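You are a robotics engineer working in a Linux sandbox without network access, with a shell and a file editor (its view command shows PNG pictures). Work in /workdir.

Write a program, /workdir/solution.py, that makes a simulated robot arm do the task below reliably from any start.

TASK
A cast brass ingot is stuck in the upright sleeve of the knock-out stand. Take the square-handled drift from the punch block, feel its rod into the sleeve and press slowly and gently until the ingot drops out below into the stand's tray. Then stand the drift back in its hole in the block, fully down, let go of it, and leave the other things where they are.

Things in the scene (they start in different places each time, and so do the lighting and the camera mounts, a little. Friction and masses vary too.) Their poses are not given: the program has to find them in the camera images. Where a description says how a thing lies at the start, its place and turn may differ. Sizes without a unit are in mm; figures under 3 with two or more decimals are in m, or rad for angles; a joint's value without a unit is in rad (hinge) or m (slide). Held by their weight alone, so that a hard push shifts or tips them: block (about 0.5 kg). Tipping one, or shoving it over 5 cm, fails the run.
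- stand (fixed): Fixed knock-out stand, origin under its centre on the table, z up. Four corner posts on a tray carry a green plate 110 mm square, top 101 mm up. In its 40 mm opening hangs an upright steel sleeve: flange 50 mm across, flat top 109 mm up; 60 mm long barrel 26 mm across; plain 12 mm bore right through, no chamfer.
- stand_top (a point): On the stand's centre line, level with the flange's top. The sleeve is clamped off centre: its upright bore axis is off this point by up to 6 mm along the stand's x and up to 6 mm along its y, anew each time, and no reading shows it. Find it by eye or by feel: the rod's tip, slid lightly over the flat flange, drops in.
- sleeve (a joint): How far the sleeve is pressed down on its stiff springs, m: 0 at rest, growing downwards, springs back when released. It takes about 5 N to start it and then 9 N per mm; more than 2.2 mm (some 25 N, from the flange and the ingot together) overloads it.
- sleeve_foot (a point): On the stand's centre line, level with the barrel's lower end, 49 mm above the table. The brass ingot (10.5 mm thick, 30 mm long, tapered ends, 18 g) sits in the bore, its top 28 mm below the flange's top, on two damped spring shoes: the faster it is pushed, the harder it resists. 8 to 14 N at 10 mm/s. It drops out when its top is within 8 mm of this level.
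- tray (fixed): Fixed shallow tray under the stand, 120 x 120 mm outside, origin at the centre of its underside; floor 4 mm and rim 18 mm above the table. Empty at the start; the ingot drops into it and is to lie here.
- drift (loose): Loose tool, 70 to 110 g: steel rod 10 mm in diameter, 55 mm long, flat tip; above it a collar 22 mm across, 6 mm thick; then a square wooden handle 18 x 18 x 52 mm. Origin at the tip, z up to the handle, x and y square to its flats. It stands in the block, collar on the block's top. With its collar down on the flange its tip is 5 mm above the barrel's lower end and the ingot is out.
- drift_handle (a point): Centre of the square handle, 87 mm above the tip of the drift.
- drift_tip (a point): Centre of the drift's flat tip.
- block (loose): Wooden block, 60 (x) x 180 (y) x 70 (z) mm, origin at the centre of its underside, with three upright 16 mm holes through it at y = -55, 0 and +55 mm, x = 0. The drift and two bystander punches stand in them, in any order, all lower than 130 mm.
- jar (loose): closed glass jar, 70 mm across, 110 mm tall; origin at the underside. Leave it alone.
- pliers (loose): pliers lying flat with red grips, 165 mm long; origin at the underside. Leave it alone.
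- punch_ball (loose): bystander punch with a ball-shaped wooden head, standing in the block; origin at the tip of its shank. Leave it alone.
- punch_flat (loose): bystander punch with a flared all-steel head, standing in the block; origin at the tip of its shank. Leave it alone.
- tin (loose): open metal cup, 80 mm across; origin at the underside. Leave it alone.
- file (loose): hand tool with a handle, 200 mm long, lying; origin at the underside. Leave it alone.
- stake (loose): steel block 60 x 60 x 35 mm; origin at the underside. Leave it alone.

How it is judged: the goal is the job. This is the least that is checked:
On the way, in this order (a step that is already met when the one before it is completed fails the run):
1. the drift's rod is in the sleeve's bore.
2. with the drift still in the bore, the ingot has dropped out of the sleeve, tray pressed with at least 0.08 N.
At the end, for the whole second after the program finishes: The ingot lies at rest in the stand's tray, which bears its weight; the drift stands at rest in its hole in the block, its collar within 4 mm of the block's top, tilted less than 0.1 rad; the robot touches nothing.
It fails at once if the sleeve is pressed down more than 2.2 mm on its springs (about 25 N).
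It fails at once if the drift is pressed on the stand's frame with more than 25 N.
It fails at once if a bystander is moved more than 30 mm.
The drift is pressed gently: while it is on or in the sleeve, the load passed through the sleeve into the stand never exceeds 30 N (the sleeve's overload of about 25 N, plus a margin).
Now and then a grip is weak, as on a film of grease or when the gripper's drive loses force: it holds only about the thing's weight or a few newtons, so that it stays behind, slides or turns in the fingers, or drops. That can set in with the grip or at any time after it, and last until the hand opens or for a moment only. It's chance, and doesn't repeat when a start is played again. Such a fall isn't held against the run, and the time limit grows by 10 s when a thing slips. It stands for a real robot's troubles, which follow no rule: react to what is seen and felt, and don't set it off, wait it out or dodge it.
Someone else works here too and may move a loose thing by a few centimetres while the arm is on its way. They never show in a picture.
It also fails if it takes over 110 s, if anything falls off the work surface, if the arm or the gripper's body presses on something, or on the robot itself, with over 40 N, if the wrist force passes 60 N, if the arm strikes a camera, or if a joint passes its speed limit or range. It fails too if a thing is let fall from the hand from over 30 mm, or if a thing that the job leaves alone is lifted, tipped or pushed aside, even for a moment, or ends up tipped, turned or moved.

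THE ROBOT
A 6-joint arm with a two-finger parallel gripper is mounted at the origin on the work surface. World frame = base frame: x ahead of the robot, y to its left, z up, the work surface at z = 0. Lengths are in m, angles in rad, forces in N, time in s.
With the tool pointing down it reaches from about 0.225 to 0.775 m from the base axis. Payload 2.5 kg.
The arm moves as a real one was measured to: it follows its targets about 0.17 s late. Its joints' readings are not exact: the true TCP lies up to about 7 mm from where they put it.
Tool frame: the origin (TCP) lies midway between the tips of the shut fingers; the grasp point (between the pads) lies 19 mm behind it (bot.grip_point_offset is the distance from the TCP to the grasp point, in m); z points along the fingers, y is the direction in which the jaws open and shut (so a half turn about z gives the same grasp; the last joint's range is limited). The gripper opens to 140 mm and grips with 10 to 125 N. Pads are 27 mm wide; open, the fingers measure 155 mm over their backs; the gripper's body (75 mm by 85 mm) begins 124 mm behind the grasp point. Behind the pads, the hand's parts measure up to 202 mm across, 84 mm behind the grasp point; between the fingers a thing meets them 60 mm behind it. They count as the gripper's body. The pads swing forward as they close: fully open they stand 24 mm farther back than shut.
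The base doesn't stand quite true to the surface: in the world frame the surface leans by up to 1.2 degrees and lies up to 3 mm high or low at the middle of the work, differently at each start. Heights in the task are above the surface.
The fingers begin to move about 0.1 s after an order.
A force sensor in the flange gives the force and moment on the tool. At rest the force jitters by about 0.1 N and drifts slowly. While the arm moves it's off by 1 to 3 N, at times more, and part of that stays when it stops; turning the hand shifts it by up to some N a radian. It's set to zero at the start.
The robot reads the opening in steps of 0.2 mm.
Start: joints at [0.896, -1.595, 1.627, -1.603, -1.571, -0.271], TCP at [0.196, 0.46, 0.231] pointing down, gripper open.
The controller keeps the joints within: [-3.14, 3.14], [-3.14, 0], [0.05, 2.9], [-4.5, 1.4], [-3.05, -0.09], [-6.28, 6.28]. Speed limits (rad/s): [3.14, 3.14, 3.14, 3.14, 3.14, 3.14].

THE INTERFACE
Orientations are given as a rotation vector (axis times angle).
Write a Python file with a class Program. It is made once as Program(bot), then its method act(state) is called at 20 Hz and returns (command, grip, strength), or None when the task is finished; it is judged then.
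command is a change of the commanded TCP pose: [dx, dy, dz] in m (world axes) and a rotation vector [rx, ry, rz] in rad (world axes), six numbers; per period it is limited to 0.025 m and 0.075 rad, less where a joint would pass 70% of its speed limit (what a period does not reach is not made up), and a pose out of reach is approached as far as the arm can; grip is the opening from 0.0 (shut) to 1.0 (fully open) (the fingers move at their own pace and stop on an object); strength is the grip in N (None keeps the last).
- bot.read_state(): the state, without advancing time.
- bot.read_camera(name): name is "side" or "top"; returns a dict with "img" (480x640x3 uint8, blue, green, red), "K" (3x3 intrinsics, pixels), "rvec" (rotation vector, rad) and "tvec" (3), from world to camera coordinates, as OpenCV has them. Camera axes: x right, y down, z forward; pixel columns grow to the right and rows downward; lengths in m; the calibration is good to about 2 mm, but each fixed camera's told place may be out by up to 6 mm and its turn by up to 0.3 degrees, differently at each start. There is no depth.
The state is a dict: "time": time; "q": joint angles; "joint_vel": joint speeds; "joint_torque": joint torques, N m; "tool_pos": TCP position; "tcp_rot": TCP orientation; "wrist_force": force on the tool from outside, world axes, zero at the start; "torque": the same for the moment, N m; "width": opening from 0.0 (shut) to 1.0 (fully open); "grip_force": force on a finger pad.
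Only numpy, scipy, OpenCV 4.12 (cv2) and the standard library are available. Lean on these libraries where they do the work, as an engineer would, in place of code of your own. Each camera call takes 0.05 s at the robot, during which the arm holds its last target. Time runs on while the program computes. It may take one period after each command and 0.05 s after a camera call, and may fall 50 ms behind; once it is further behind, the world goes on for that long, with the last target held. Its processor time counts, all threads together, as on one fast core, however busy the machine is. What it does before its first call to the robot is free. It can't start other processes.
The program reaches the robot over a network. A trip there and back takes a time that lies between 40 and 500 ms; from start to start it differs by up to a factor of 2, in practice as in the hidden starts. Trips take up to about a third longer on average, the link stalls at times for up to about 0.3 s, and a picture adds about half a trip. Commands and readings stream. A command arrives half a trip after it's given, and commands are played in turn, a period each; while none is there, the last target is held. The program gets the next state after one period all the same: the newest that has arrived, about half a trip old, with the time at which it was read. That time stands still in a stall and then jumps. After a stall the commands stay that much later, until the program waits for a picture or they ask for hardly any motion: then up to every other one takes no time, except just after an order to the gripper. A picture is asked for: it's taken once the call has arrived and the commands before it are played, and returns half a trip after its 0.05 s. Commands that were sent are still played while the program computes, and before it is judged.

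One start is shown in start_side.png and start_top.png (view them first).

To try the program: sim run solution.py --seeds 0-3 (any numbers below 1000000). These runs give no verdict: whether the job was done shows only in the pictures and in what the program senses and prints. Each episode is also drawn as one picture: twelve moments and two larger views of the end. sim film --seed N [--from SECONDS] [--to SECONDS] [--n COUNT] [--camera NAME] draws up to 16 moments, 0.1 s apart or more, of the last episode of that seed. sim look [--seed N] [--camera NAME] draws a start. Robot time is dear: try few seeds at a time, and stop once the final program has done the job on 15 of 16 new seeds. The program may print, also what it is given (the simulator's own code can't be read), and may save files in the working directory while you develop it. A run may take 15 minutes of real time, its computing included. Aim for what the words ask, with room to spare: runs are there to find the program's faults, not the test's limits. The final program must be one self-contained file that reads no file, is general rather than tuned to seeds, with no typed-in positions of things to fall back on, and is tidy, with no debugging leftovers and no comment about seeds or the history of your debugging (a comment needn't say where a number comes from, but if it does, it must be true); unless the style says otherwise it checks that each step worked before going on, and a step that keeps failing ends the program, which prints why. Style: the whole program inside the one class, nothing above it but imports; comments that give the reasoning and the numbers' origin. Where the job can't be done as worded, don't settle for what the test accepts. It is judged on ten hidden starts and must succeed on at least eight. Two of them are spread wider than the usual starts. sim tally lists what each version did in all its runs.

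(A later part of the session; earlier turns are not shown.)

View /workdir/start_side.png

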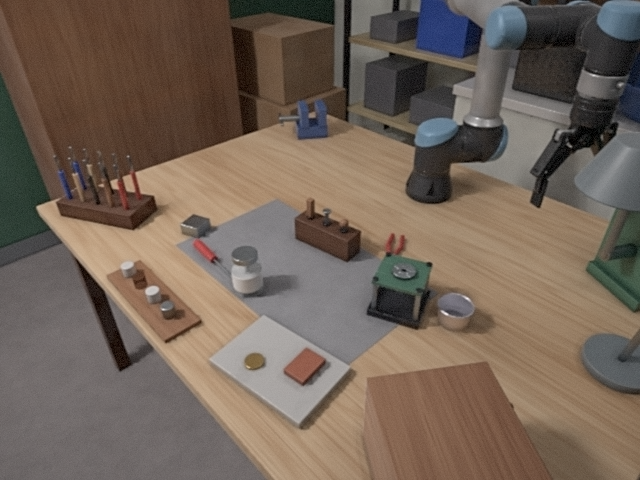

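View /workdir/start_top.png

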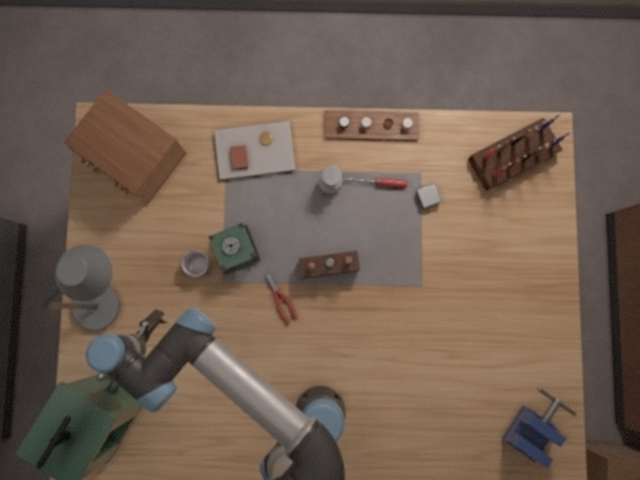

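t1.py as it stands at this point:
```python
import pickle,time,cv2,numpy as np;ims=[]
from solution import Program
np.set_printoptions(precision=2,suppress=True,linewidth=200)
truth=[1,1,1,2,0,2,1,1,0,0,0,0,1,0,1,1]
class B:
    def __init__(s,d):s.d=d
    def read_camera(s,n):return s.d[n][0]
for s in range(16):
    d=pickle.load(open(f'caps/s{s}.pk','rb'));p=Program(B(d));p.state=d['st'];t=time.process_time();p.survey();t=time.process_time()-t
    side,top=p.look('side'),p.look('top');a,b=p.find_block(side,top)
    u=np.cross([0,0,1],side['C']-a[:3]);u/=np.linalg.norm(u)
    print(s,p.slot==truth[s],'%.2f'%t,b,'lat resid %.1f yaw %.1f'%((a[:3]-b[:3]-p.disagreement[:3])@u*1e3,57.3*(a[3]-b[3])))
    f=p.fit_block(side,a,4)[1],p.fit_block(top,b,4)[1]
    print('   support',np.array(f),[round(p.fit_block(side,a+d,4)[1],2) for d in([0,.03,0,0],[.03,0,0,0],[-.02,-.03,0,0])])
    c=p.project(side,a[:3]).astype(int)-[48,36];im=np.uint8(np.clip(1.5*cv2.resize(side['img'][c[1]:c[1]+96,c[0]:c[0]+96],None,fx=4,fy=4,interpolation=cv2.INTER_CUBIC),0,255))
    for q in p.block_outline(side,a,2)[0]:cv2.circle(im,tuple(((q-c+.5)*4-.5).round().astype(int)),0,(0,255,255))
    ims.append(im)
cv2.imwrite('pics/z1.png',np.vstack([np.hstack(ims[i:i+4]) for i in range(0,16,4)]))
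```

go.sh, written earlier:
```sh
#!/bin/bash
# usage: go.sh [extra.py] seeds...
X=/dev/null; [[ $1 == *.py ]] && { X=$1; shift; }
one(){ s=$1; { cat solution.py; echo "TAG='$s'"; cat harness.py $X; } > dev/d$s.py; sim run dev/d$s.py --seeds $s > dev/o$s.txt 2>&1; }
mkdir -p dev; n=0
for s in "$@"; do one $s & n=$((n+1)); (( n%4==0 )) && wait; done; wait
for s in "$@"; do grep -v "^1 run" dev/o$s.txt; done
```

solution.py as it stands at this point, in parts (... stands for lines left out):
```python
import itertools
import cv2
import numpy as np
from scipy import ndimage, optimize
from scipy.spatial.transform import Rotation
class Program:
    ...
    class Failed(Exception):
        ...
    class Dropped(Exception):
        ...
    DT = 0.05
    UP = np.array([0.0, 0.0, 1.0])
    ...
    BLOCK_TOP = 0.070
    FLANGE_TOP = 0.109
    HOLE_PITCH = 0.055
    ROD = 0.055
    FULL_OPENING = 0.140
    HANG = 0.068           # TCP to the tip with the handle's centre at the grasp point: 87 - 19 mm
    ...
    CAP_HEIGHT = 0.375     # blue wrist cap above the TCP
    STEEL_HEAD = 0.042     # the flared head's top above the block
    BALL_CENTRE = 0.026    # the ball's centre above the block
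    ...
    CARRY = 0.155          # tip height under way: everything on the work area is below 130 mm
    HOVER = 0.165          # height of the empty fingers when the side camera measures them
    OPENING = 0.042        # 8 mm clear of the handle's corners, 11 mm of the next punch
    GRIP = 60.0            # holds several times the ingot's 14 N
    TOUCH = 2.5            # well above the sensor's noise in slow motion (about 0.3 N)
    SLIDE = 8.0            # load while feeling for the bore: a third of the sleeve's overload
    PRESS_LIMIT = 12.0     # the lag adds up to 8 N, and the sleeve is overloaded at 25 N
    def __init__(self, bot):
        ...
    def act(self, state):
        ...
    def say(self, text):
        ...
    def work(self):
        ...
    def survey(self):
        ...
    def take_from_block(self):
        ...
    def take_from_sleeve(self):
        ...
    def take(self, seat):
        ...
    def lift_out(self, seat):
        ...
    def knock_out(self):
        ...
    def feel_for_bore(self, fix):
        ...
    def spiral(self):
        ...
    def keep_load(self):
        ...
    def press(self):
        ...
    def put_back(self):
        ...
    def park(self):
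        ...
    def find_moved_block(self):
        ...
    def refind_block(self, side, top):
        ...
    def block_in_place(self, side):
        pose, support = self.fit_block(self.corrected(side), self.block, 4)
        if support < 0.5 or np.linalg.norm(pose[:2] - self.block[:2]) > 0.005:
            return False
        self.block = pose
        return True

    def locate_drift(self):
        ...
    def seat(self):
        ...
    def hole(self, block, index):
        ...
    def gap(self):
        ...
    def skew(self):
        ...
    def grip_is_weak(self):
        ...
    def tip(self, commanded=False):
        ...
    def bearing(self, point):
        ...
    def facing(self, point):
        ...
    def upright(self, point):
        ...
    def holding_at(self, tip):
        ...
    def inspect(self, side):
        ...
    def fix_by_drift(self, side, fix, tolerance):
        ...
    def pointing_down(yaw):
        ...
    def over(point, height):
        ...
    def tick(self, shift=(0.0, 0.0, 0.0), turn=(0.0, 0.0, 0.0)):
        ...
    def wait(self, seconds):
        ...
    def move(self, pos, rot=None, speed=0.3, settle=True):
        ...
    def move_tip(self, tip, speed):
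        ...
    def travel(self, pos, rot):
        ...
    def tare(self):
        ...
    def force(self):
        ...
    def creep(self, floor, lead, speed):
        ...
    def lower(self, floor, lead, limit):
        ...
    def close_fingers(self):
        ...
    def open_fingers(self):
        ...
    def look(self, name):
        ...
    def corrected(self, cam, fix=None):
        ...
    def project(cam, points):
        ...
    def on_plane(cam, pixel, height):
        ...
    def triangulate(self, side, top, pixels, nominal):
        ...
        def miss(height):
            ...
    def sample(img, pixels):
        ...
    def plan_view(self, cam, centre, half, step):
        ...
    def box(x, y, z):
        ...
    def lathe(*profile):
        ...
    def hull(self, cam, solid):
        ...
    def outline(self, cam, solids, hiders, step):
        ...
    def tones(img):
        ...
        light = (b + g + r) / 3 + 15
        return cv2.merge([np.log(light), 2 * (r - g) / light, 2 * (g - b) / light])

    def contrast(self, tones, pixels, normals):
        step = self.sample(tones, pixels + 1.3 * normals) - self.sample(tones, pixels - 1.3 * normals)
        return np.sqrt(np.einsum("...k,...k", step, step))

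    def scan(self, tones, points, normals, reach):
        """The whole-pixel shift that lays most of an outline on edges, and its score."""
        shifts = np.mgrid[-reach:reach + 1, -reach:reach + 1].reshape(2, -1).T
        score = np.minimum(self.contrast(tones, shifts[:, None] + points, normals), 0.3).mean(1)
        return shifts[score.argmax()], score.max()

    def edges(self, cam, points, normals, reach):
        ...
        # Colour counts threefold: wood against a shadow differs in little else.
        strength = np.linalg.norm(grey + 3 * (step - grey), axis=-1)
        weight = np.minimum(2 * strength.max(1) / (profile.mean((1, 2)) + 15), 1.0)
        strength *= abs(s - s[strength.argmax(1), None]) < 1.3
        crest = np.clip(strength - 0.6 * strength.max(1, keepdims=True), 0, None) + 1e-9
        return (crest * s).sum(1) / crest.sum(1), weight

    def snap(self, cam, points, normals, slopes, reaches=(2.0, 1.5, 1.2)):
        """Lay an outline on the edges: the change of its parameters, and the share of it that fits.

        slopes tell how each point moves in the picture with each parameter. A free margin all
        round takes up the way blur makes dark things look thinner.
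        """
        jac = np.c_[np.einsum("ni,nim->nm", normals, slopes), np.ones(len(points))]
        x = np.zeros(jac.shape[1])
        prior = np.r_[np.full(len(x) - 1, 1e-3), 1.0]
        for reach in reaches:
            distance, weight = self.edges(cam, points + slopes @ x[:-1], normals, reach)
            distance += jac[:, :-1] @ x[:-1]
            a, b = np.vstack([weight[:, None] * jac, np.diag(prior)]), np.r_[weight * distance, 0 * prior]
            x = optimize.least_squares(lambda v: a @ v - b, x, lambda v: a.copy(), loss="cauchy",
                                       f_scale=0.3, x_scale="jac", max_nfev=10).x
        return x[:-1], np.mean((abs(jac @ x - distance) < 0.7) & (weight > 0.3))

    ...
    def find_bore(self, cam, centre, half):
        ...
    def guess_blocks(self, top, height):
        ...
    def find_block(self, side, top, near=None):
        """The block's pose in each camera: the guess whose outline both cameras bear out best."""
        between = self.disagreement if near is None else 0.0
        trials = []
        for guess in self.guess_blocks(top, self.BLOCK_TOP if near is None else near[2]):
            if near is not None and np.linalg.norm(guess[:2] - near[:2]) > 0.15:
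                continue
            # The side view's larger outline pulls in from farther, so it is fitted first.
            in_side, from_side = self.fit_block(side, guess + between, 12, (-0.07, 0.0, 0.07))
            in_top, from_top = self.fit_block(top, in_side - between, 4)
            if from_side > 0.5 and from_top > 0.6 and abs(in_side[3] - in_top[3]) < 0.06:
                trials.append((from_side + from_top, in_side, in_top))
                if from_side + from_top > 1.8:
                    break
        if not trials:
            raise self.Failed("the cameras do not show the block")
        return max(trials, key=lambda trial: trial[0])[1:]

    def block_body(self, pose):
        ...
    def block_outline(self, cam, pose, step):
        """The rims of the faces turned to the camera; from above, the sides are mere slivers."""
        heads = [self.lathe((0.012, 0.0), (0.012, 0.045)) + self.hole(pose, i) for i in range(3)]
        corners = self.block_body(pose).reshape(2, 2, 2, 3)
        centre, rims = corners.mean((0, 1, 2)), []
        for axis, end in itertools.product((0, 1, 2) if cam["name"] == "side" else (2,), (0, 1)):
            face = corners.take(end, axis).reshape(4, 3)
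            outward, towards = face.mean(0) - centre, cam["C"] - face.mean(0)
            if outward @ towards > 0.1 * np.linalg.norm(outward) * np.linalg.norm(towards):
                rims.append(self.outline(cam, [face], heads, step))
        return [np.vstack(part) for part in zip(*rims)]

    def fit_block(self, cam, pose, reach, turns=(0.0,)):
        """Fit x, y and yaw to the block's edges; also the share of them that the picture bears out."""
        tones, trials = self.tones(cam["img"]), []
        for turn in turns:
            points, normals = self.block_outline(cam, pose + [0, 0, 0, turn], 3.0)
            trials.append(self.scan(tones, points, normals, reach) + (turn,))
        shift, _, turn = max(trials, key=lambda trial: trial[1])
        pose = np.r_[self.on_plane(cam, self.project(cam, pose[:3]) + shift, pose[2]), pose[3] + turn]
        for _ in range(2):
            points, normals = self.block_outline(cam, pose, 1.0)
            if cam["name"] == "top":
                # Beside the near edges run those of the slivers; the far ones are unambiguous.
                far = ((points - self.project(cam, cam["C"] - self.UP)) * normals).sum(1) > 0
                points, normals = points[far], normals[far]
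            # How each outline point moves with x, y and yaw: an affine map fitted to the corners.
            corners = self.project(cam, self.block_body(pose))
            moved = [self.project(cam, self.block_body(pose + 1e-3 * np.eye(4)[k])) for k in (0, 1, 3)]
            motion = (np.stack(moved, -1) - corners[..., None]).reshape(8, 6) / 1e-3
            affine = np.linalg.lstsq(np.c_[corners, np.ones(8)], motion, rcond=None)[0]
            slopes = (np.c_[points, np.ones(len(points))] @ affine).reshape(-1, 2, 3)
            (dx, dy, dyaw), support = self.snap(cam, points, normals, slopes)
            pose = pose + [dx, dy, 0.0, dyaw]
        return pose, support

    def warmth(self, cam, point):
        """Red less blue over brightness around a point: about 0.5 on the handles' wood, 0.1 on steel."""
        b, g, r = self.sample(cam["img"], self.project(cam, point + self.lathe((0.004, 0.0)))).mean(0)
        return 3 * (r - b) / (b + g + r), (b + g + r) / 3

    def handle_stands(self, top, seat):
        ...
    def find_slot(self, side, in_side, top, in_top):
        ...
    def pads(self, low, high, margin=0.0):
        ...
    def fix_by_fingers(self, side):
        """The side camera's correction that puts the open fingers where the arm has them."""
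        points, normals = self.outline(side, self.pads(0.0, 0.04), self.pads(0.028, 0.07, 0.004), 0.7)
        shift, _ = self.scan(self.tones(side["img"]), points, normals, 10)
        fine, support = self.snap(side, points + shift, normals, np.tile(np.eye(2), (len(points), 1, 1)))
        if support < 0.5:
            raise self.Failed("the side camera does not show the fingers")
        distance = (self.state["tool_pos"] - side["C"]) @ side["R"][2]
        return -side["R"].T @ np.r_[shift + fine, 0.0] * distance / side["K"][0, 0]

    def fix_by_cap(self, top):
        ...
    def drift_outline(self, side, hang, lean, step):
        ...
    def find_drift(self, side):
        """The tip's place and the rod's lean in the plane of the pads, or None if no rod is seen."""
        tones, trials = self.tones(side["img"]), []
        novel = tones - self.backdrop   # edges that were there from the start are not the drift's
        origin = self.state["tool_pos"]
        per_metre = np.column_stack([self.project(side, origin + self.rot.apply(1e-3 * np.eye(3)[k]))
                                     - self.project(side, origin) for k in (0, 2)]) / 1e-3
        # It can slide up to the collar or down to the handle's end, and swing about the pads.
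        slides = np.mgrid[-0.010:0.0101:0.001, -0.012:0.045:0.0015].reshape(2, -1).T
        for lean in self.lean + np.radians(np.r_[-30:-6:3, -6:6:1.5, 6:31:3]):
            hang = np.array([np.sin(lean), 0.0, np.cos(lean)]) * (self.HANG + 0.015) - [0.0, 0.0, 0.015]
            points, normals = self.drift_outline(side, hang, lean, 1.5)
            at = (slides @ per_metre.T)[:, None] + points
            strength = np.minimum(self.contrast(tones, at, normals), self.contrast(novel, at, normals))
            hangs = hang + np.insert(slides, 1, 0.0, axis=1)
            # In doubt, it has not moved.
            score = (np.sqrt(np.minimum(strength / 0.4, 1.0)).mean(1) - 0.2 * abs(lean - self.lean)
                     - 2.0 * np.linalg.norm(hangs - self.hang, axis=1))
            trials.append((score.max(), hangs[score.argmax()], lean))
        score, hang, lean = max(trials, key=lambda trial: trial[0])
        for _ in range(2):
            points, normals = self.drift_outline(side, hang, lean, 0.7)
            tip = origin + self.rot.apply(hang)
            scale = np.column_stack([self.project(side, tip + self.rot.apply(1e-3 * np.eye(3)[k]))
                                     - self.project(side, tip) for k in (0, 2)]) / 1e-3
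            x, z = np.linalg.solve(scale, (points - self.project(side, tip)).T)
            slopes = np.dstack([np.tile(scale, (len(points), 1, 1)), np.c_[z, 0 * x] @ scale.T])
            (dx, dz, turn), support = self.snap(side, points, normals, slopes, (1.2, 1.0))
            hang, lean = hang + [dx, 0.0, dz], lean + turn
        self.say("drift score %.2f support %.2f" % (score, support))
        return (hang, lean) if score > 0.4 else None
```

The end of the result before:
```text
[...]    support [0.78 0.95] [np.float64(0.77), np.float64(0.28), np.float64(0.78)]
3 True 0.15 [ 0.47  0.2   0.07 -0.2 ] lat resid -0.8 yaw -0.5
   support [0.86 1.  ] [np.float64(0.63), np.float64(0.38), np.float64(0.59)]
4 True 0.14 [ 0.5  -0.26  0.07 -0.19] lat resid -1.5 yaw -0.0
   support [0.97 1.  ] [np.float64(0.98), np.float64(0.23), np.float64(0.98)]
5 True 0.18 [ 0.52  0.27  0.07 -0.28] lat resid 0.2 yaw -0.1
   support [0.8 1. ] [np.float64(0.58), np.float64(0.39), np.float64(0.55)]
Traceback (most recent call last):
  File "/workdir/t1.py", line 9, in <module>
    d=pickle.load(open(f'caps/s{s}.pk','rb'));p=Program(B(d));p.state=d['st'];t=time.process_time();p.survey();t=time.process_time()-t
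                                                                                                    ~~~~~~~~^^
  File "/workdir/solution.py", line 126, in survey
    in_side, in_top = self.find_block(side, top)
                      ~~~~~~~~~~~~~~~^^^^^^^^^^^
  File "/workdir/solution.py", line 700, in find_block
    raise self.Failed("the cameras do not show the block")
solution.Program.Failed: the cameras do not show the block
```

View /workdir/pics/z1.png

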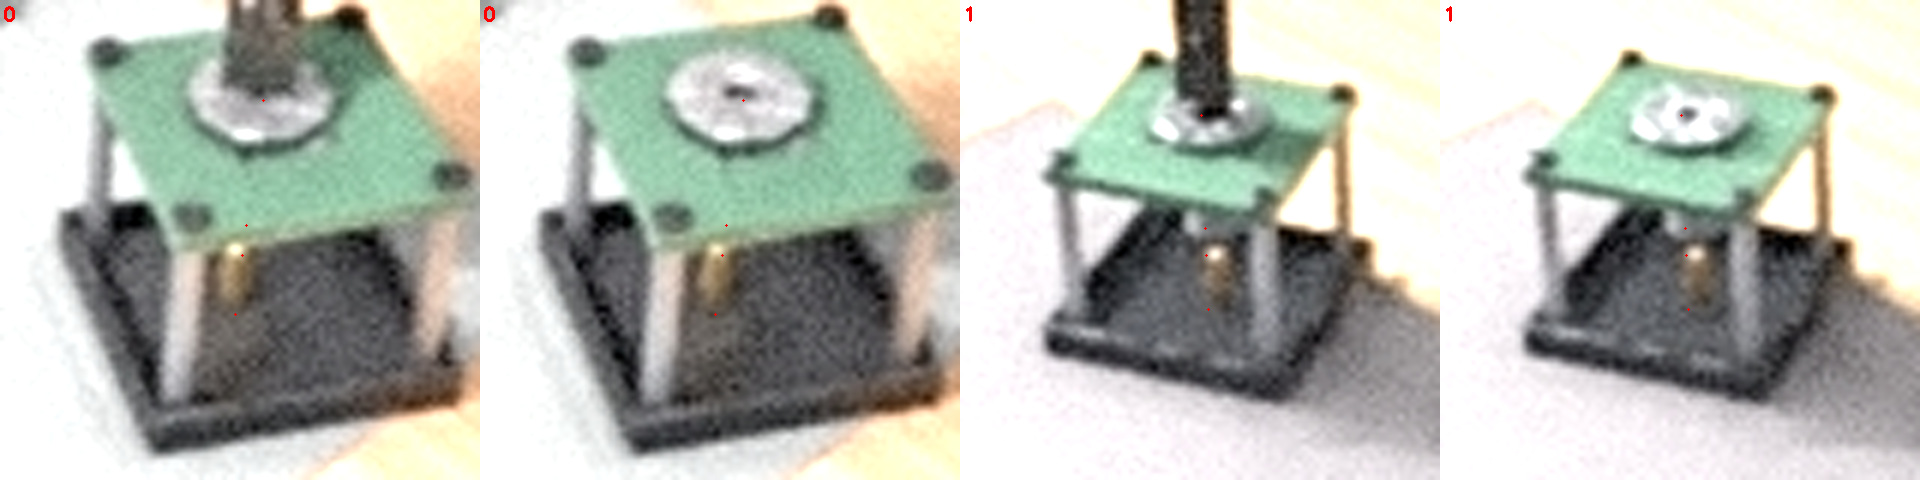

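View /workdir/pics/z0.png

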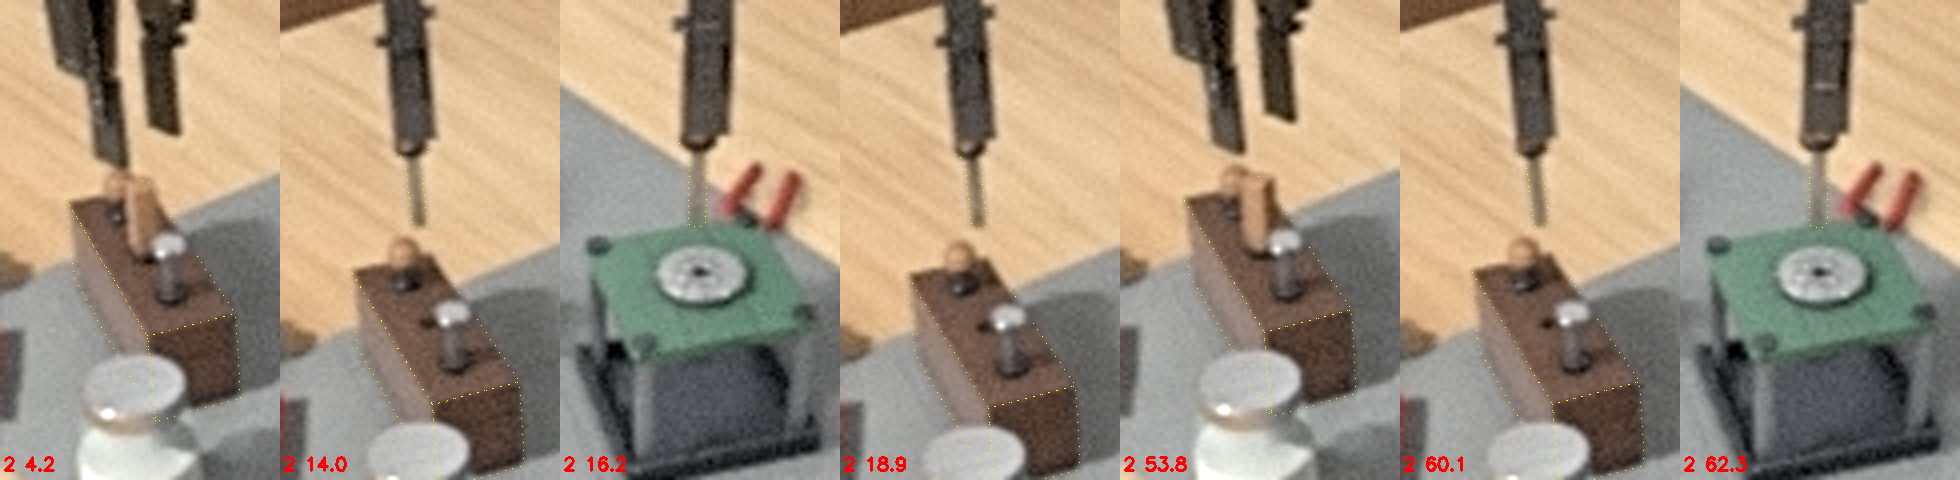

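```bash
cd /workdir; wc -l solution.py; cat > t6.py <<'E'
import pickle,time,cv2,numpy as np
from solution import Program
np.set_printoptions(precision=3,suppress=True,linewidth=200)
class B:
    def __init__(s,d):s.d=d
    def read_camera(s,n):return s.d[n][0]
for s in range(6,16):
    d=pickle.load(open(f'caps/s{s}.pk','rb'));p=Program(B(d));p.state=d['st']
    try:p.survey()
    except p.Failed:print('fail')
    side,top=p.look('side'),p.look('top')
    for g in list(p.guess_blocks(top,.07))[:3 if s==6 else 1]:
        a,f=p.fit_block(side,g+p.disagreement,12,(-.07,0,.07));b,f2=p.fit_block(top,a-p.disagreement,4);print(s,g,a,b,round(f,2),round(f2,2))
E
python3 t6.py
```

```text
852 solution.py
fail
6 [ 0.514 -0.1    0.07  -0.087] [ 0.515 -0.085  0.07  -0.105] [ 0.516 -0.092  0.07  -0.104] 0.49 1.0
6 [ 0.508 -0.142  0.07  -0.087] [ 0.515 -0.085  0.07  -0.105] [ 0.516 -0.092  0.07  -0.104] 0.49 1.0
6 [ 0.52  -0.046  0.07  -0.087] [ 0.515 -0.085  0.07  -0.105] [ 0.516 -0.092  0.07  -0.104] 0.49 1.0
7 [0.58  0.26  0.07  0.175] [0.571 0.265 0.07  0.194] [0.579 0.265 0.07  0.196] 0.74 1.0
8 [ 0.55  -0.238  0.07  -0.087] [ 0.547 -0.246  0.07  -0.078] [ 0.553 -0.24   0.07  -0.079] 0.67 1.0
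9 [0.496 0.182 0.07  0.262] [0.502 0.179 0.07  0.262] [0.501 0.174 0.07  0.245] 0.73 1.0
10 [ 0.52  -0.214  0.07   0.175] [ 0.523 -0.213  0.07   0.212] [ 0.519 -0.216  0.07   0.204] 0.61 1.0
11 [ 0.586 -0.076  0.07  -0.262] [ 0.597 -0.083  0.07  -0.226] [ 0.583 -0.08   0.07  -0.212] 0.75 1.0
12 [ 0.604  0.278  0.07  -0.262] [ 0.601  0.269  0.07  -0.261] [ 0.603  0.275  0.07  -0.234] 0.77 1.0
13 [ 0.55   0.152  0.07  -0.262] [ 0.53   0.143  0.07  -0.297] [ 0.548  0.156  0.07  -0.297] 0.79 1.0
14 [0.508 0.2   0.07  0.175] [0.516 0.193 0.07  0.125] [0.506 0.197 0.07  0.136] 0.79 1.0
15 [ 0.484 -0.28   0.07  -0.087] [ 0.505 -0.304  0.07  -0.093] [ 0.497 -0.312  0.07  -0.101] 0.78 1.0
```

```bash
cd /workdir; python3 - <<'E'
s=open('solution.py').read()
def rep(a,b):
    global s
    assert a in s,a
    s=s.replace(a,b)
rep("return x[:-1], np.mean((abs(jac @ x - distance) < 0.7) & (weight > 0.3))","return x[:-1], (abs(jac @ x - distance) < 0.7) & (weight > 0.3)")
rep("and the share of it that fits.","and which of its points fit.")
rep('''            (dx, dy, dyaw), support = self.snap(cam, points, normals, slopes)
            pose = pose + [dx, dy, 0.0, dyaw]
        return pose, support
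''','''            (dx, dy, dyaw), fits = self.snap(cam, points, normals, slopes)
            silhouette = self.hull(cam, self.block_body(pose))
            pose = pose + [dx, dy, 0.0, dyaw]
        # In flat light the edges between the faces do not show, so only the silhouette is counted.
        outer = [cv2.pointPolygonTest(silhouette, point, True) < 1.0 for point in points.tolist()]
        return pose, fits[outer].mean()
''')
rep("fine, support = self.snap(","fine, fits = self.snap(");rep("        if support < 0.5:\n            raise self.Failed(\"the side camera does not show the fingers","        if fits.mean() < 0.5:\n            raise self.Failed(\"the side camera does not show the fingers")
rep("(dx, dz, turn), support = self.snap(","(dx, dz, turn), fits = self.snap(");rep("% (score, support))","% (score, fits.mean()))")
rep("self.fit_block(self.corrected(side), self.block, 4)","self.fit_block(self.corrected(side), self.block, 25)")
rep("if from_side + from_top > 1.8:","if from_side + from_top > 1.7:")
open('solution.py','w').write(s)
E
python3 t1.py | sed 's/np.float64//g'; grep -c "    def " solution.py; grep "    def " solution.py | sort | uniq -d
```

View /workdir/pics/z1.png

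```text
0 True 0.19 [ 0.54 -0.03  0.07  0.14] lat resid -2.9 yaw -0.2
   support [0.97 1.  ] [(0.97), (0.25), (0.98)]
1 True 0.64 [ 0.47  0.31  0.07 -0.05] lat resid 17.7 yaw 1.8
   support [0.5 1. ] [(0.47), (0.07), (0.49)]
2 True 0.52 [ 0.59 -0.19  0.07 -0.28] lat resid -0.7 yaw 0.9
   support [0.73 0.95] [(0.73), (0.3), (0.73)]
3 True 0.17 [ 0.47  0.2   0.07 -0.2 ] lat resid -0.8 yaw -0.5
   support [0.85 1.  ] [(0.64), (0.19), (0.54)]
4 True 0.16 [ 0.5  -0.26  0.07 -0.19] lat resid -1.5 yaw -0.0
   support [0.98 1.  ] [(0.98), (0.14), (0.98)]
5 True 0.16 [ 0.52  0.27  0.07 -0.28] lat resid 0.2 yaw -0.1
   support [0.85 1.  ] [(0.44), (0.21), (0.51)]
6 True 0.19 [ 0.52 -0.09  0.07 -0.1 ] lat resid 1.3 yaw -0.0
   support [0.95 1.  ] [(0.96), (0.05), (0.38)]
7 True 0.16 [0.58 0.27 0.07 0.2 ] lat resid 1.7 yaw -0.1
   support [0.95 1.  ] [(0.49), (0.71), (0.13)]
8 True 0.18 [ 0.55 -0.24  0.07 -0.08] lat resid -1.3 yaw 0.1
   support [0.98 1.  ] [(0.98), (0.13), (0.98)]
9 True 0.18 [0.5  0.17 0.07 0.25] lat resid 0.3 yaw 1.0
   support [0.98 1.  ] [(0.81), (0.98), (0.94)]
10 True 0.16 [ 0.52 -0.22  0.07  0.2 ] lat resid -2.7 yaw 0.4
   support [0.97 1.  ] [(0.97), (0.97), (0.97)]
11 True 0.14 [ 0.58 -0.08  0.07 -0.21] lat resid -0.7 yaw -0.8
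   support [0.75 1.  ] [(0.43), (0.24), (0.76)]
12 True 0.16 [ 0.6   0.28  0.07 -0.23] lat resid 6.3 yaw -1.5
   support [0.82 1.  ] [(0.46), (0.23), (0.46)]
13 True 0.15 [ 0.55  0.16  0.07 -0.3 ] lat resid 2.6 yaw 0.0
   support [0.95 1.  ] [(0.66), (0.18), (0.61)]
14 True 0.18 [0.51 0.2  0.07 0.14] lat resid -0.4 yaw -0.7
   support [0.97 1.  ] [(0.39), (0.84), (0.46)]
15 True 0.15 [ 0.5  -0.31  0.07 -0.1 ] lat resid -1.6 yaw 0.4
   support [0.83 1.  ] [(0.83), (0.85), (0.82)]
76
```

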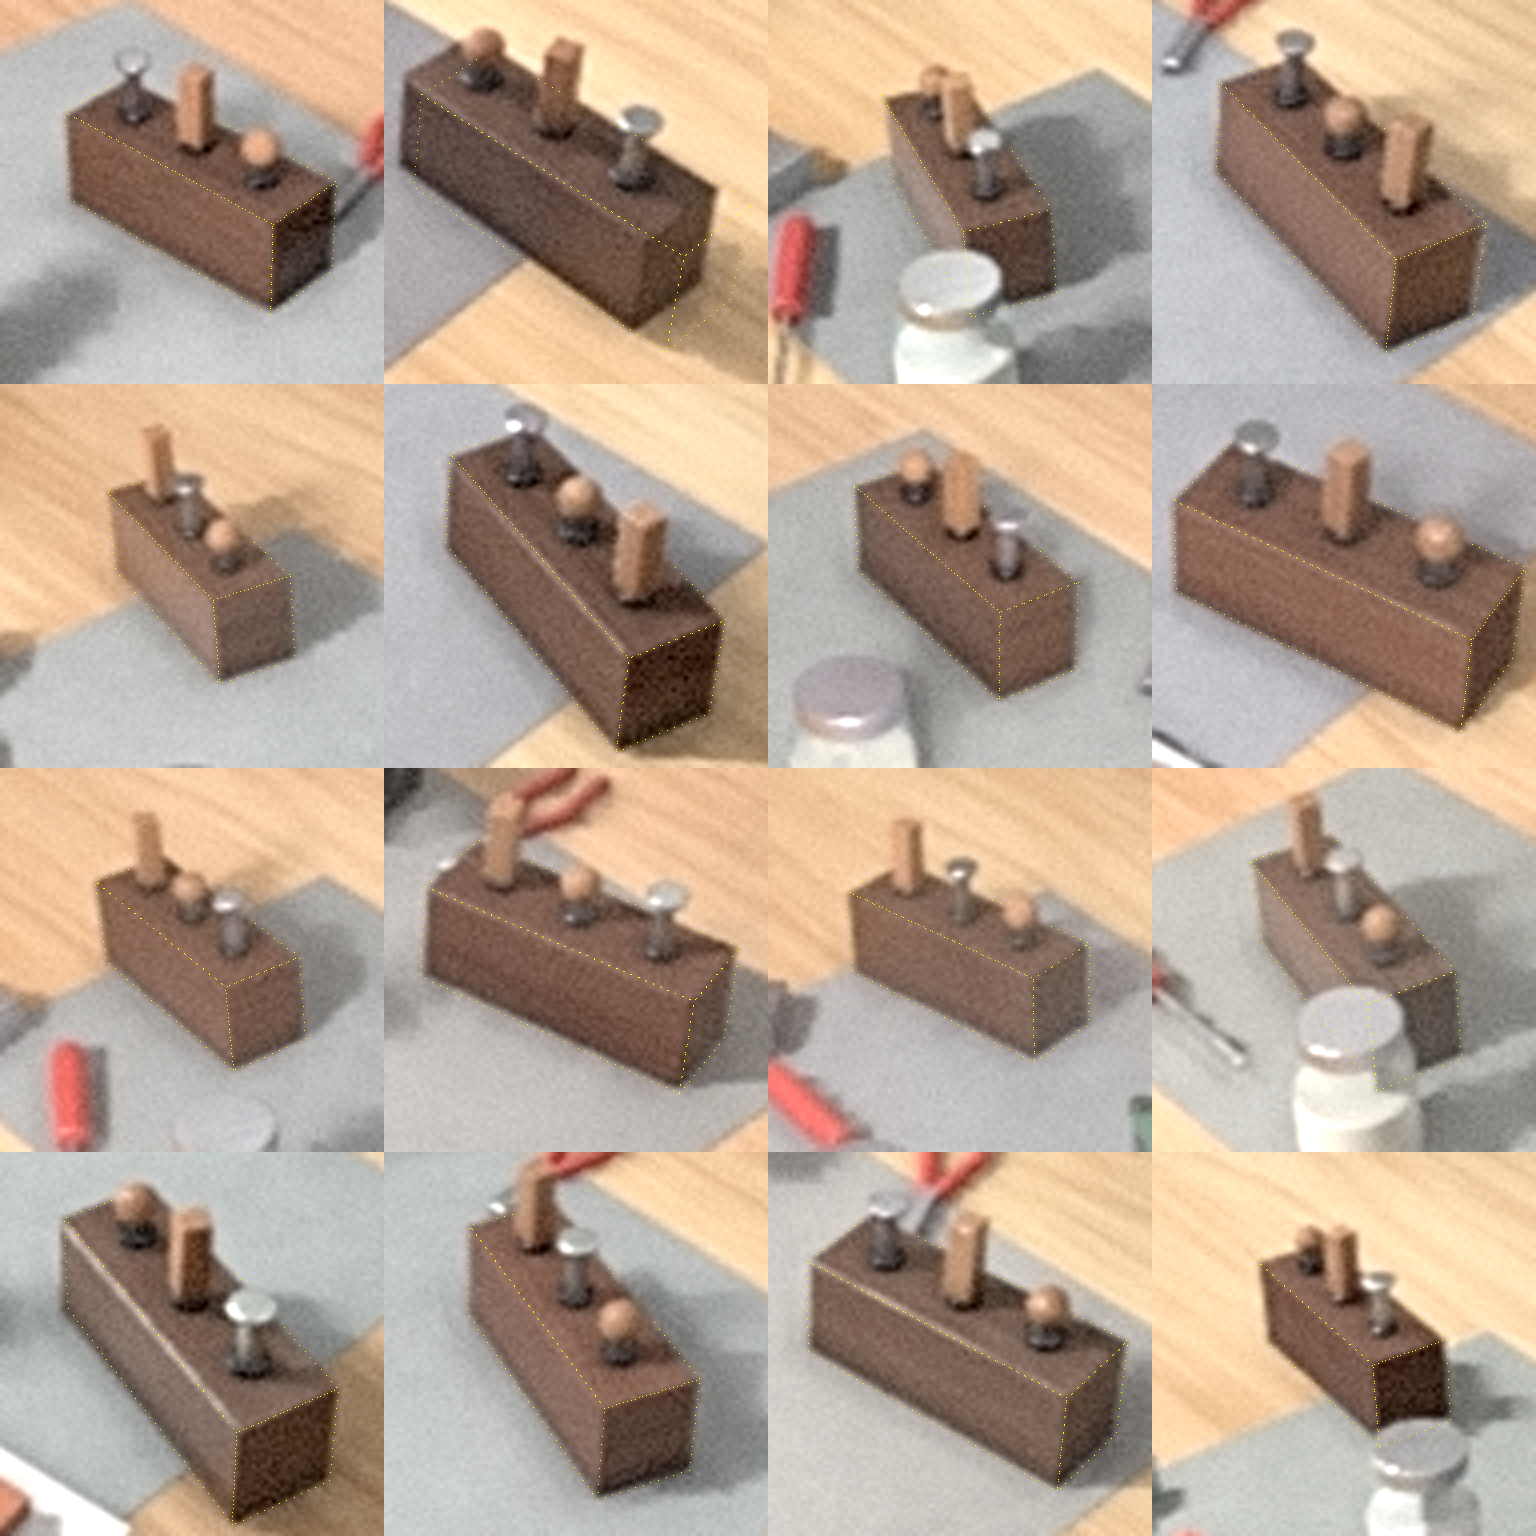

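```bash
cd /workdir; python3 - <<'E'
s=open('solution.py').read()
def rep(a,b):
    global s
    assert a in s,a
    s=s.replace(a,b)
rep('''        return [np.vstack(part) for part in zip(*rims)]
''','''        points, normals = (np.vstack(part) for part in zip(*rims))
        # Edges between two faces come up twice, and are faint in flat light or blurred by a glint.
        silhouette = self.hull(cam, np.vstack(faces))
        outer = np.array([cv2.pointPolygonTest(silhouette, point, True) < 0.1 for point in points.tolist()])
        return points, normals, np.where(outer, 1.0, 0.25)
''')
rep('''        centre, rims = corners.mean((0, 1, 2)), []
''','''        centre, faces = corners.mean((0, 1, 2)), []
''')
rep('''                rims.append(self.outline(cam, [face], heads, step))
''','''                faces.append(face)
        rims = [self.outline(cam, [face], heads, step) for face in faces]
''')
rep('''"""The rims of the faces turned to the camera; from above, the sides are mere slivers."""''','''"""The rims of the faces turned to the camera, with weights; from above, the sides are mere slivers."""''')
rep("points, normals = self.block_outline(cam, pose + [0, 0, 0, turn], 3.0)","points, normals, weights = self.block_outline(cam, pose + [0, 0, 0, turn], 3.0)")
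rep("self.scan(tones, points, normals, reach) + (turn,)","self.scan(tones, points, normals, reach, weights) + (turn,)")
rep("points, normals = self.block_outline(cam, pose, 1.0)","points, normals, weights = self.block_outline(cam, pose, 1.0)")
rep("points, normals = points[far], normals[far]","points, normals, weights = points[far], normals[far], weights[far]")
rep("def scan(self, tones, points, normals, reach):","def scan(self, tones, points, normals, reach, weights=None):")
rep("score = np.minimum(self.contrast(tones, shifts[:, None] + points, normals), 0.3).mean(1)","score = np.average(np.minimum(self.contrast(tones, shifts[:, None] + points, normals), 0.3), 1, weights)")
rep("slopes, reaches=(2.0, 1.5, 1.2)):","slopes, weights=1.0, reaches=(2.0, 1.5, 1.2)):")
rep("distance, weight = self.edges(cam, points + slopes @ x[:-1], normals, reach)\n","distance, clarity = self.edges(cam, points + slopes @ x[:-1], normals, reach)\n            weight = weights * clarity\n")
rep("< 0.7) & (weight > 0.3)","< 0.7) & (clarity > 0.3)")
rep("slopes, (1.2, 1.0))","slopes, reaches=(1.2, 1.0))")
i=s.index("            (dx, dy, dyaw), fits");j=s.index("    def warmth")
s=s[:i]+'''            (dx, dy, dyaw), fits = self.snap(cam, points, normals, slopes, weights)
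            pose = pose + [dx, dy, 0.0, dyaw]
        return pose, fits[weights == 1.0].mean()

'''+s[j:]
open('solution.py','w').write(s)
E
python3 t1.py | sed 's/np.float64//g' | paste - -
```

View /workdir/pics/z1.png

```text
0 True 0.19 [ 0.54 -0.03  0.07  0.14] lat resid -3.1 yaw 0.4	   support [1. 1.] [(1.0), (0.98), (1.0)]
1 True 0.22 [ 0.47  0.31  0.07 -0.05] lat resid 2.9 yaw -0.8	   support [1. 1.] [(0.63), (1.0), (0.46)]
2 True 0.18 [ 0.59 -0.19  0.07 -0.28] lat resid 0.1 yaw 0.7	   support [0.78 0.95] [(0.72), (0.37), (0.77)]
3 True 0.16 [ 0.47  0.2   0.07 -0.2 ] lat resid -2.0 yaw -0.5	   support [0.97 1.  ] [(0.8), (0.92), (0.67)]
4 True 0.15 [ 0.5  -0.26  0.07 -0.19] lat resid -1.4 yaw -0.1	   support [0.99 1.  ] [(0.99), (0.99), (0.99)]
5 True 0.15 [ 0.52  0.27  0.07 -0.28] lat resid 0.0 yaw 0.6	   support [1. 1.] [(0.55), (0.35), (0.77)]
6 True 0.17 [ 0.52 -0.09  0.07 -0.1 ] lat resid 1.4 yaw -0.0	   support [0.99 1.  ] [(1.0), (1.0), (0.99)]
7 True 0.16 [0.58 0.27 0.07 0.2 ] lat resid 1.6 yaw 0.3	   support [1. 1.] [(0.6), (0.69), (0.55)]
8 True 0.18 [ 0.55 -0.24  0.07 -0.08] lat resid -1.4 yaw 0.0	   support [1. 1.] [(1.0), (1.0), (1.0)]
9 True 0.19 [0.5  0.17 0.07 0.25] lat resid 0.5 yaw 0.7	   support [1. 1.] [(1.0), (1.0), (1.0)]
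10 True 0.16 [ 0.52 -0.22  0.07  0.2 ] lat resid -2.6 yaw 0.6	   support [1. 1.] [(1.0), (1.0), (1.0)]
11 True 0.13 [ 0.58 -0.08  0.07 -0.21] lat resid -0.6 yaw -0.6	   support [0.77 1.  ] [(0.47), (0.19), (0.76)]
12 True 0.14 [ 0.6   0.28  0.07 -0.23] lat resid 4.6 yaw -0.2	   support [0.99 1.  ] [(0.52), (0.21), (0.52)]
13 True 0.14 [ 0.55  0.16  0.07 -0.3 ] lat resid 2.4 yaw 0.0	   support [0.98 1.  ] [(1.0), (0.32), (0.98)]
14 True 0.16 [0.51 0.2  0.07 0.14] lat resid -0.3 yaw -0.9	   support [1. 1.] [(0.53), (0.99), (0.54)]
15 True 0.13 [ 0.5  -0.31  0.07 -0.1 ] lat resid -1.2 yaw 0.4	   support [0.88 1.  ] [(0.88), (0.88), (0.88)]
```

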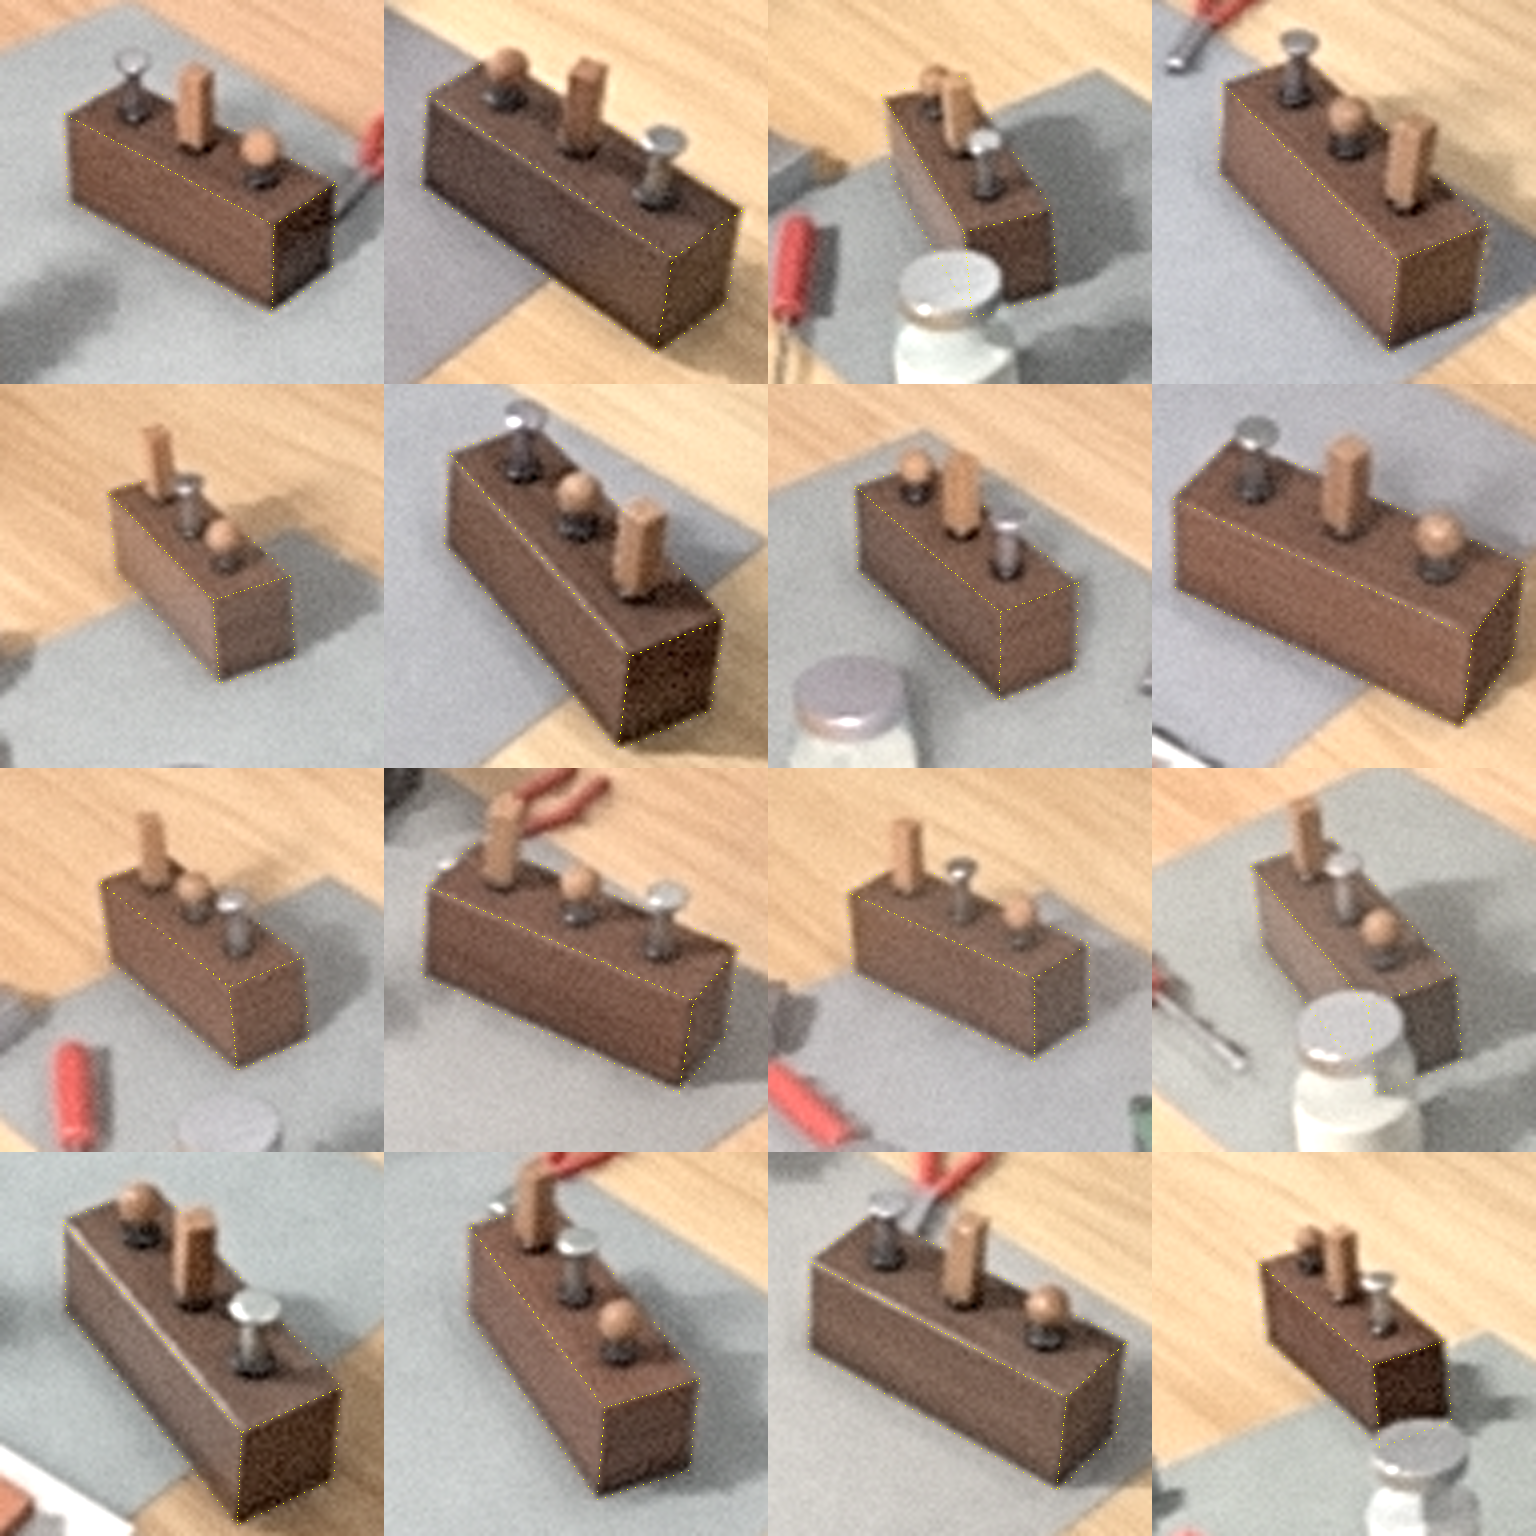

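```bash
cd /workdir; ./go.sh 2 3 4 5 | grep -v "drawn"
```

```text
seed 2: stopped at 120.01 s: out of time (120.01 s, 0.28 s of it while the program computed)
  peaks (forces smoothed over 0.04 s; joint_speed as a share of its limit): {'wrist_N': 13.36, 'joint_speed': 0.45}
  printed:
      3.9 s  triangulated 4.9, miss 0.8 px
      7.6 s  gripping again (21.5 mm, 58 N)
     10.6 s  gripping again (17.8 mm, 7 N)
     12.3 s  gripped (16.4 mm, 58 N)
     14.8 s  drift score 0.89 support 1.00
     14.8 s  in hand [-1.8  0.  70.5] mm, 0.6 deg
     17.0 s  drift score 0.72 support 0.86
     17.0 s  seen [-0.3  0.  -0.6] mm, 2.3 deg
     17.0 s  triangulated 4.3, miss 0.8 px
     21.8 s  drift score 0.66 support 0.67
     21.8 s  the drift has turned in the fingers
     25.3 s  drift score 0.92 support 1.00
     25.3 s  in hand [-2.3  0.  71.4] mm, 0.2 deg
     37.0 s  collar down at -3.2 mm
     44.3 s  gripping again (23.9 mm, 18 N)
     46.0 s  gripping again (22.1 mm, 58 N)
     48.2 s  gripping again (19.7 mm, 58 N)
     50.2 s  gripped (21.4 mm, 58 N)
     52.8 s  drift score 0.91 support 1.00
     52.8 s  in hand [ 0.2  0.  71.4] mm, 0.7 deg
     55.1 s  drift score 0.70 support 0.84
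     55.1 s  seen [ -3.    0.  -11.4] mm, -4.7 deg
     55.1 s  the drift has moved in the fingers
     57.6 s  drift score 0.94 support 1.00
     57.6 s  in hand [-0.3  0.  71.5] mm, 0.1 deg
     62.4 s  the tip met the block's top
     66.5 s  the tip met the block's top
     70.7 s  the tip met the block's top
     74.8 s  the tip met the block's top
     79.1 s  the tip met the block's top
     89.8 s  collar down at -3.2 mm
     95.9 s  gripped (16.4 mm, 59 N)
     98.8 s  drift score 0.88 support 1.00
     98.8 s  in hand [-2.2  0.  71. ] mm, 0.7 deg
    101.0 s  drift score 0.69 support 0.73
    101.0 s  seen [ -4.1   0.  -16.3] mm, -8.2 deg
    101.0 s  the drift has moved in the fingers
    103.6 s  drift score 0.93 support 1.00
    103.6 s  in hand [-2.9  0.  71.2] mm, 0.1 deg
    115.0 s  collar down at -3.0 mm
seed 3: stopped at 130.01 s: out of time (130.01 s, 0.38 s of it while the program computed)
  peaks (forces smoothed over 0.04 s; joint_speed as a share of its limit): {'wrist_N': 12.35, 'joint_speed': 0.36}
  printed:
      2.4 s  triangulated 1.4, miss 1.2 px
      5.9 s  gripped (16.6 mm, 59 N)
      8.7 s  drift score 0.87 support 1.00
      8.7 s  in hand [ 5.9  0.  65.8] mm, 1.7 deg
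     11.1 s  drift score 0.91 support 1.00
     11.1 s  seen [ 2.6  0.  -1.4] mm, 1.3 deg
     11.1 s  triangulated -0.5, miss 1.1 px
     15.7 s  drift score 0.77 support 0.78
     15.7 s  touched the flange 6.8 mm from the expected height
     15.7 s  bore seen [7.9 8.3] mm away
     17.4 s  the grip is too weak to slide the tip
     20.5 s  drift score 0.92 support 1.00
     20.5 s  in hand [ 6.3  0.  66.2] mm, 2.0 deg
     29.4 s  collar down at 1.8 mm
     35.2 s  gripping again (22.4 mm, 58 N)
     38.3 s  gripping again (17.8 mm, 13 N)
     39.8 s  gripped (16.6 mm, 59 N)
     42.3 s  drift score 0.92 support 1.00
     42.3 s  in hand [ 0.7  0.  66.3] mm, -0.2 deg
     44.6 s  drift score 0.90 support 0.93
     44.6 s  seen [ 2.5  0.  -1.6] mm, 0.1 deg
     44.6 s  triangulated -0.8, miss 1.1 px
     49.2 s  drift score 0.77 support 0.69
     49.2 s  touched the flange 5.3 mm from the expected height
     49.2 s  bore seen [6.6 6.1] mm away
     50.8 s  the grip is too weak to slide the tip
     54.0 s  drift score 0.90 support 1.00
     54.0 s  in hand [ 0.9  0.  65.9] mm, -0.0 deg
     62.8 s  collar down at 2.2 mm
     68.9 s  gripping again (22.4 mm, 58 N)
     70.9 s  gripping again (19.5 mm, 58 N)
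     72.9 s  gripping again (21.4 mm, 58 N)
     75.1 s  gripped (16.6 mm, 59 N)
     77.7 s  drift score 0.93 support 1.00
     77.7 s  in hand [ 2.7  0.  65.9] mm, 1.1 deg
     80.0 s  drift score 0.93 support 0.97
     80.0 s  seen [ 2.5  0.  -2. ] mm, 1.4 deg
     80.0 s  triangulated -1.2, miss 1.1 px
     85.1 s  drift score 0.76 support 0.69
     85.1 s  touched the flange 4.2 mm from the expected height
     85.1 s  bore seen [5.4 4.7] mm away
     87.2 s  the grip is too weak to slide the tip
     90.5 s  drift score 0.94 support 1.00
     90.5 s  in hand [ 3.1  0.  61.7] mm, 1.0 deg
     99.8 s  collar down at 1.1 mm
    105.7 s  gripping again (22.4 mm, 58 N)
    107.7 s  gripping again (19.5 mm, 58 N)
    109.7 s  gripping again (21.2 mm, 58 N)
    111.8 s  gripped (16.6 mm, 60 N)
    114.4 s  drift score 0.92 support 1.00
    114.4 s  in hand [ 2.9  0.  66.1] mm, 1.2 deg
    116.9 s  drift score 0.89 support 1.00
    116.9 s  seen [ 2.4  0.  -2.9] mm, 1.4 deg
    116.9 s  triangulated -2.1, miss 1.1 px
    121.5 s  drift score 0.78 support 0.71
    121.5 s  the drift has turned in the fingers
    125.0 s  drift score 0.93 support 1.00
    125.0 s  in hand [ 2.8  0.  66.3] mm, 0.7 deg
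seed 4: stopped at 110.01 s: out of time (110.01 s, 0.13 s of it while the program computed)
  peaks (forces smoothed over 0.04 s; joint_speed as a share of its limit): {'wrist_N': 12.98, 'joint_speed': 0.5}
  printed:
      4.2 s  triangulated 11.7, miss 0.8 px
      7.7 s  gripping again (20.2 mm, 58 N)
      9.6 s  gripping again (21.9 mm, 58 N)
     11.6 s  gripping again (18.3 mm, 58 N)
     13.3 s  gripped (19.7 mm, 58 N)
     16.1 s  drift score 0.91 support 1.00
     16.1 s  in hand [-1.6  0.  68.5] mm, -0.2 deg
     18.6 s  drift score 0.78 support 0.94
     18.6 s  seen [-1.2  0.  -1.1] mm, 1.2 deg
     18.6 s  triangulated 9.0, miss 1.8 px
     23.3 s  drift score 0.60 support 0.70
     23.3 s  touched the flange 18.8 mm from the expected height
     23.3 s  bore seen [16.4 20.1] mm away
     26.0 s  the grip is too weak to slide the tip
     29.2 s  drift score 0.81 support 1.00
     29.2 s  in hand [-1.   0.  67.6] mm, 0.9 deg
     38.6 s  collar down at 0.7 mm
     44.4 s  gripping again (20.2 mm, 58 N)
     46.2 s  gripped (17.3 mm, 59 N)
     48.8 s  drift score 0.97 support 1.00
     48.8 s  in hand [-0.9  0.  68.7] mm, 0.2 deg
     51.3 s  drift score 0.66 support 0.78
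     51.3 s  seen [-7.1  0.  -8.7] mm, -3.9 deg
     51.3 s  the drift has moved in the fingers
     54.2 s  drift score 0.88 support 1.00
     54.2 s  in hand [-1.   0.  68.3] mm, -0.2 deg
     64.0 s  collar down at 0.0 mm
     69.8 s  gripping again (21.9 mm, 58 N)
     71.9 s  gripping again (21.5 mm, 58 N)
     74.0 s  gripping again (21.9 mm, 58 N)
     76.3 s  gripped (21.2 mm, 58 N)
     78.9 s  drift score 0.95 support 1.00
     78.9 s  in hand [-0.3  0.  68.8] mm, -0.1 deg
     81.5 s  drift score 0.64 support 0.83
     81.5 s  seen [ -6.4   0.  -17.8] mm, -3.3 deg
     81.5 s  the drift has moved in the fingers
     84.3 s  drift score 0.95 support 1.00
     84.3 s  in hand [-0.4  0.  68.7] mm, -0.0 deg
     93.8 s  collar down at -0.4 mm
     99.5 s  gripping again (18.6 mm, 58 N)
    101.4 s  gripping again (20.2 mm, 58 N)
    103.5 s  gripped (17.3 mm, 58 N)
    106.5 s  drift score 0.97 support 1.00
    106.5 s  in hand [-0.4  0.  68.3] mm, -0.2 deg
    109.3 s  drift score 0.64 support 0.84
    109.3 s  seen [ -6.7   0.  -17.1] mm, -3.5 deg
    109.3 s  the drift has moved in the fingers
seed 5: ran (48.83 s, 0.32 s of it while the program computed)
  peaks (forces smoothed over 0.04 s; joint_speed as a share of its limit): {'wrist_N': 17.53, 'joint_speed': 0.36}
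  printed:
      2.6 s  triangulated 5.7, miss 0.8 px
      6.3 s  gripped (16.8 mm, 58 N)
      9.2 s  drift score 0.97 support 1.00
      9.2 s  in hand [ 3.1  0.  64.4] mm, 1.3 deg
     11.9 s  drift score 0.95 support 1.00
     11.9 s  seen [2.9 0.  3.1] mm, 0.7 deg
     11.9 s  triangulated 0.1, miss 1.0 px
     19.7 s  the rod is in the bore
     29.0 s  collar on the flange at a depth of 53.7 mm
     33.7 s  drift score 0.94 support 1.00
     33.7 s  in hand [ 3.8  0.  64.9] mm, 2.1 deg
     43.0 s  collar down at 3.4 mm
     46.6 s  warmth 0.42 light 1.87
     46.6 s  warmth 0.05 light 2.20
     46.6 s  done: ingot out, drift back in its hole
```

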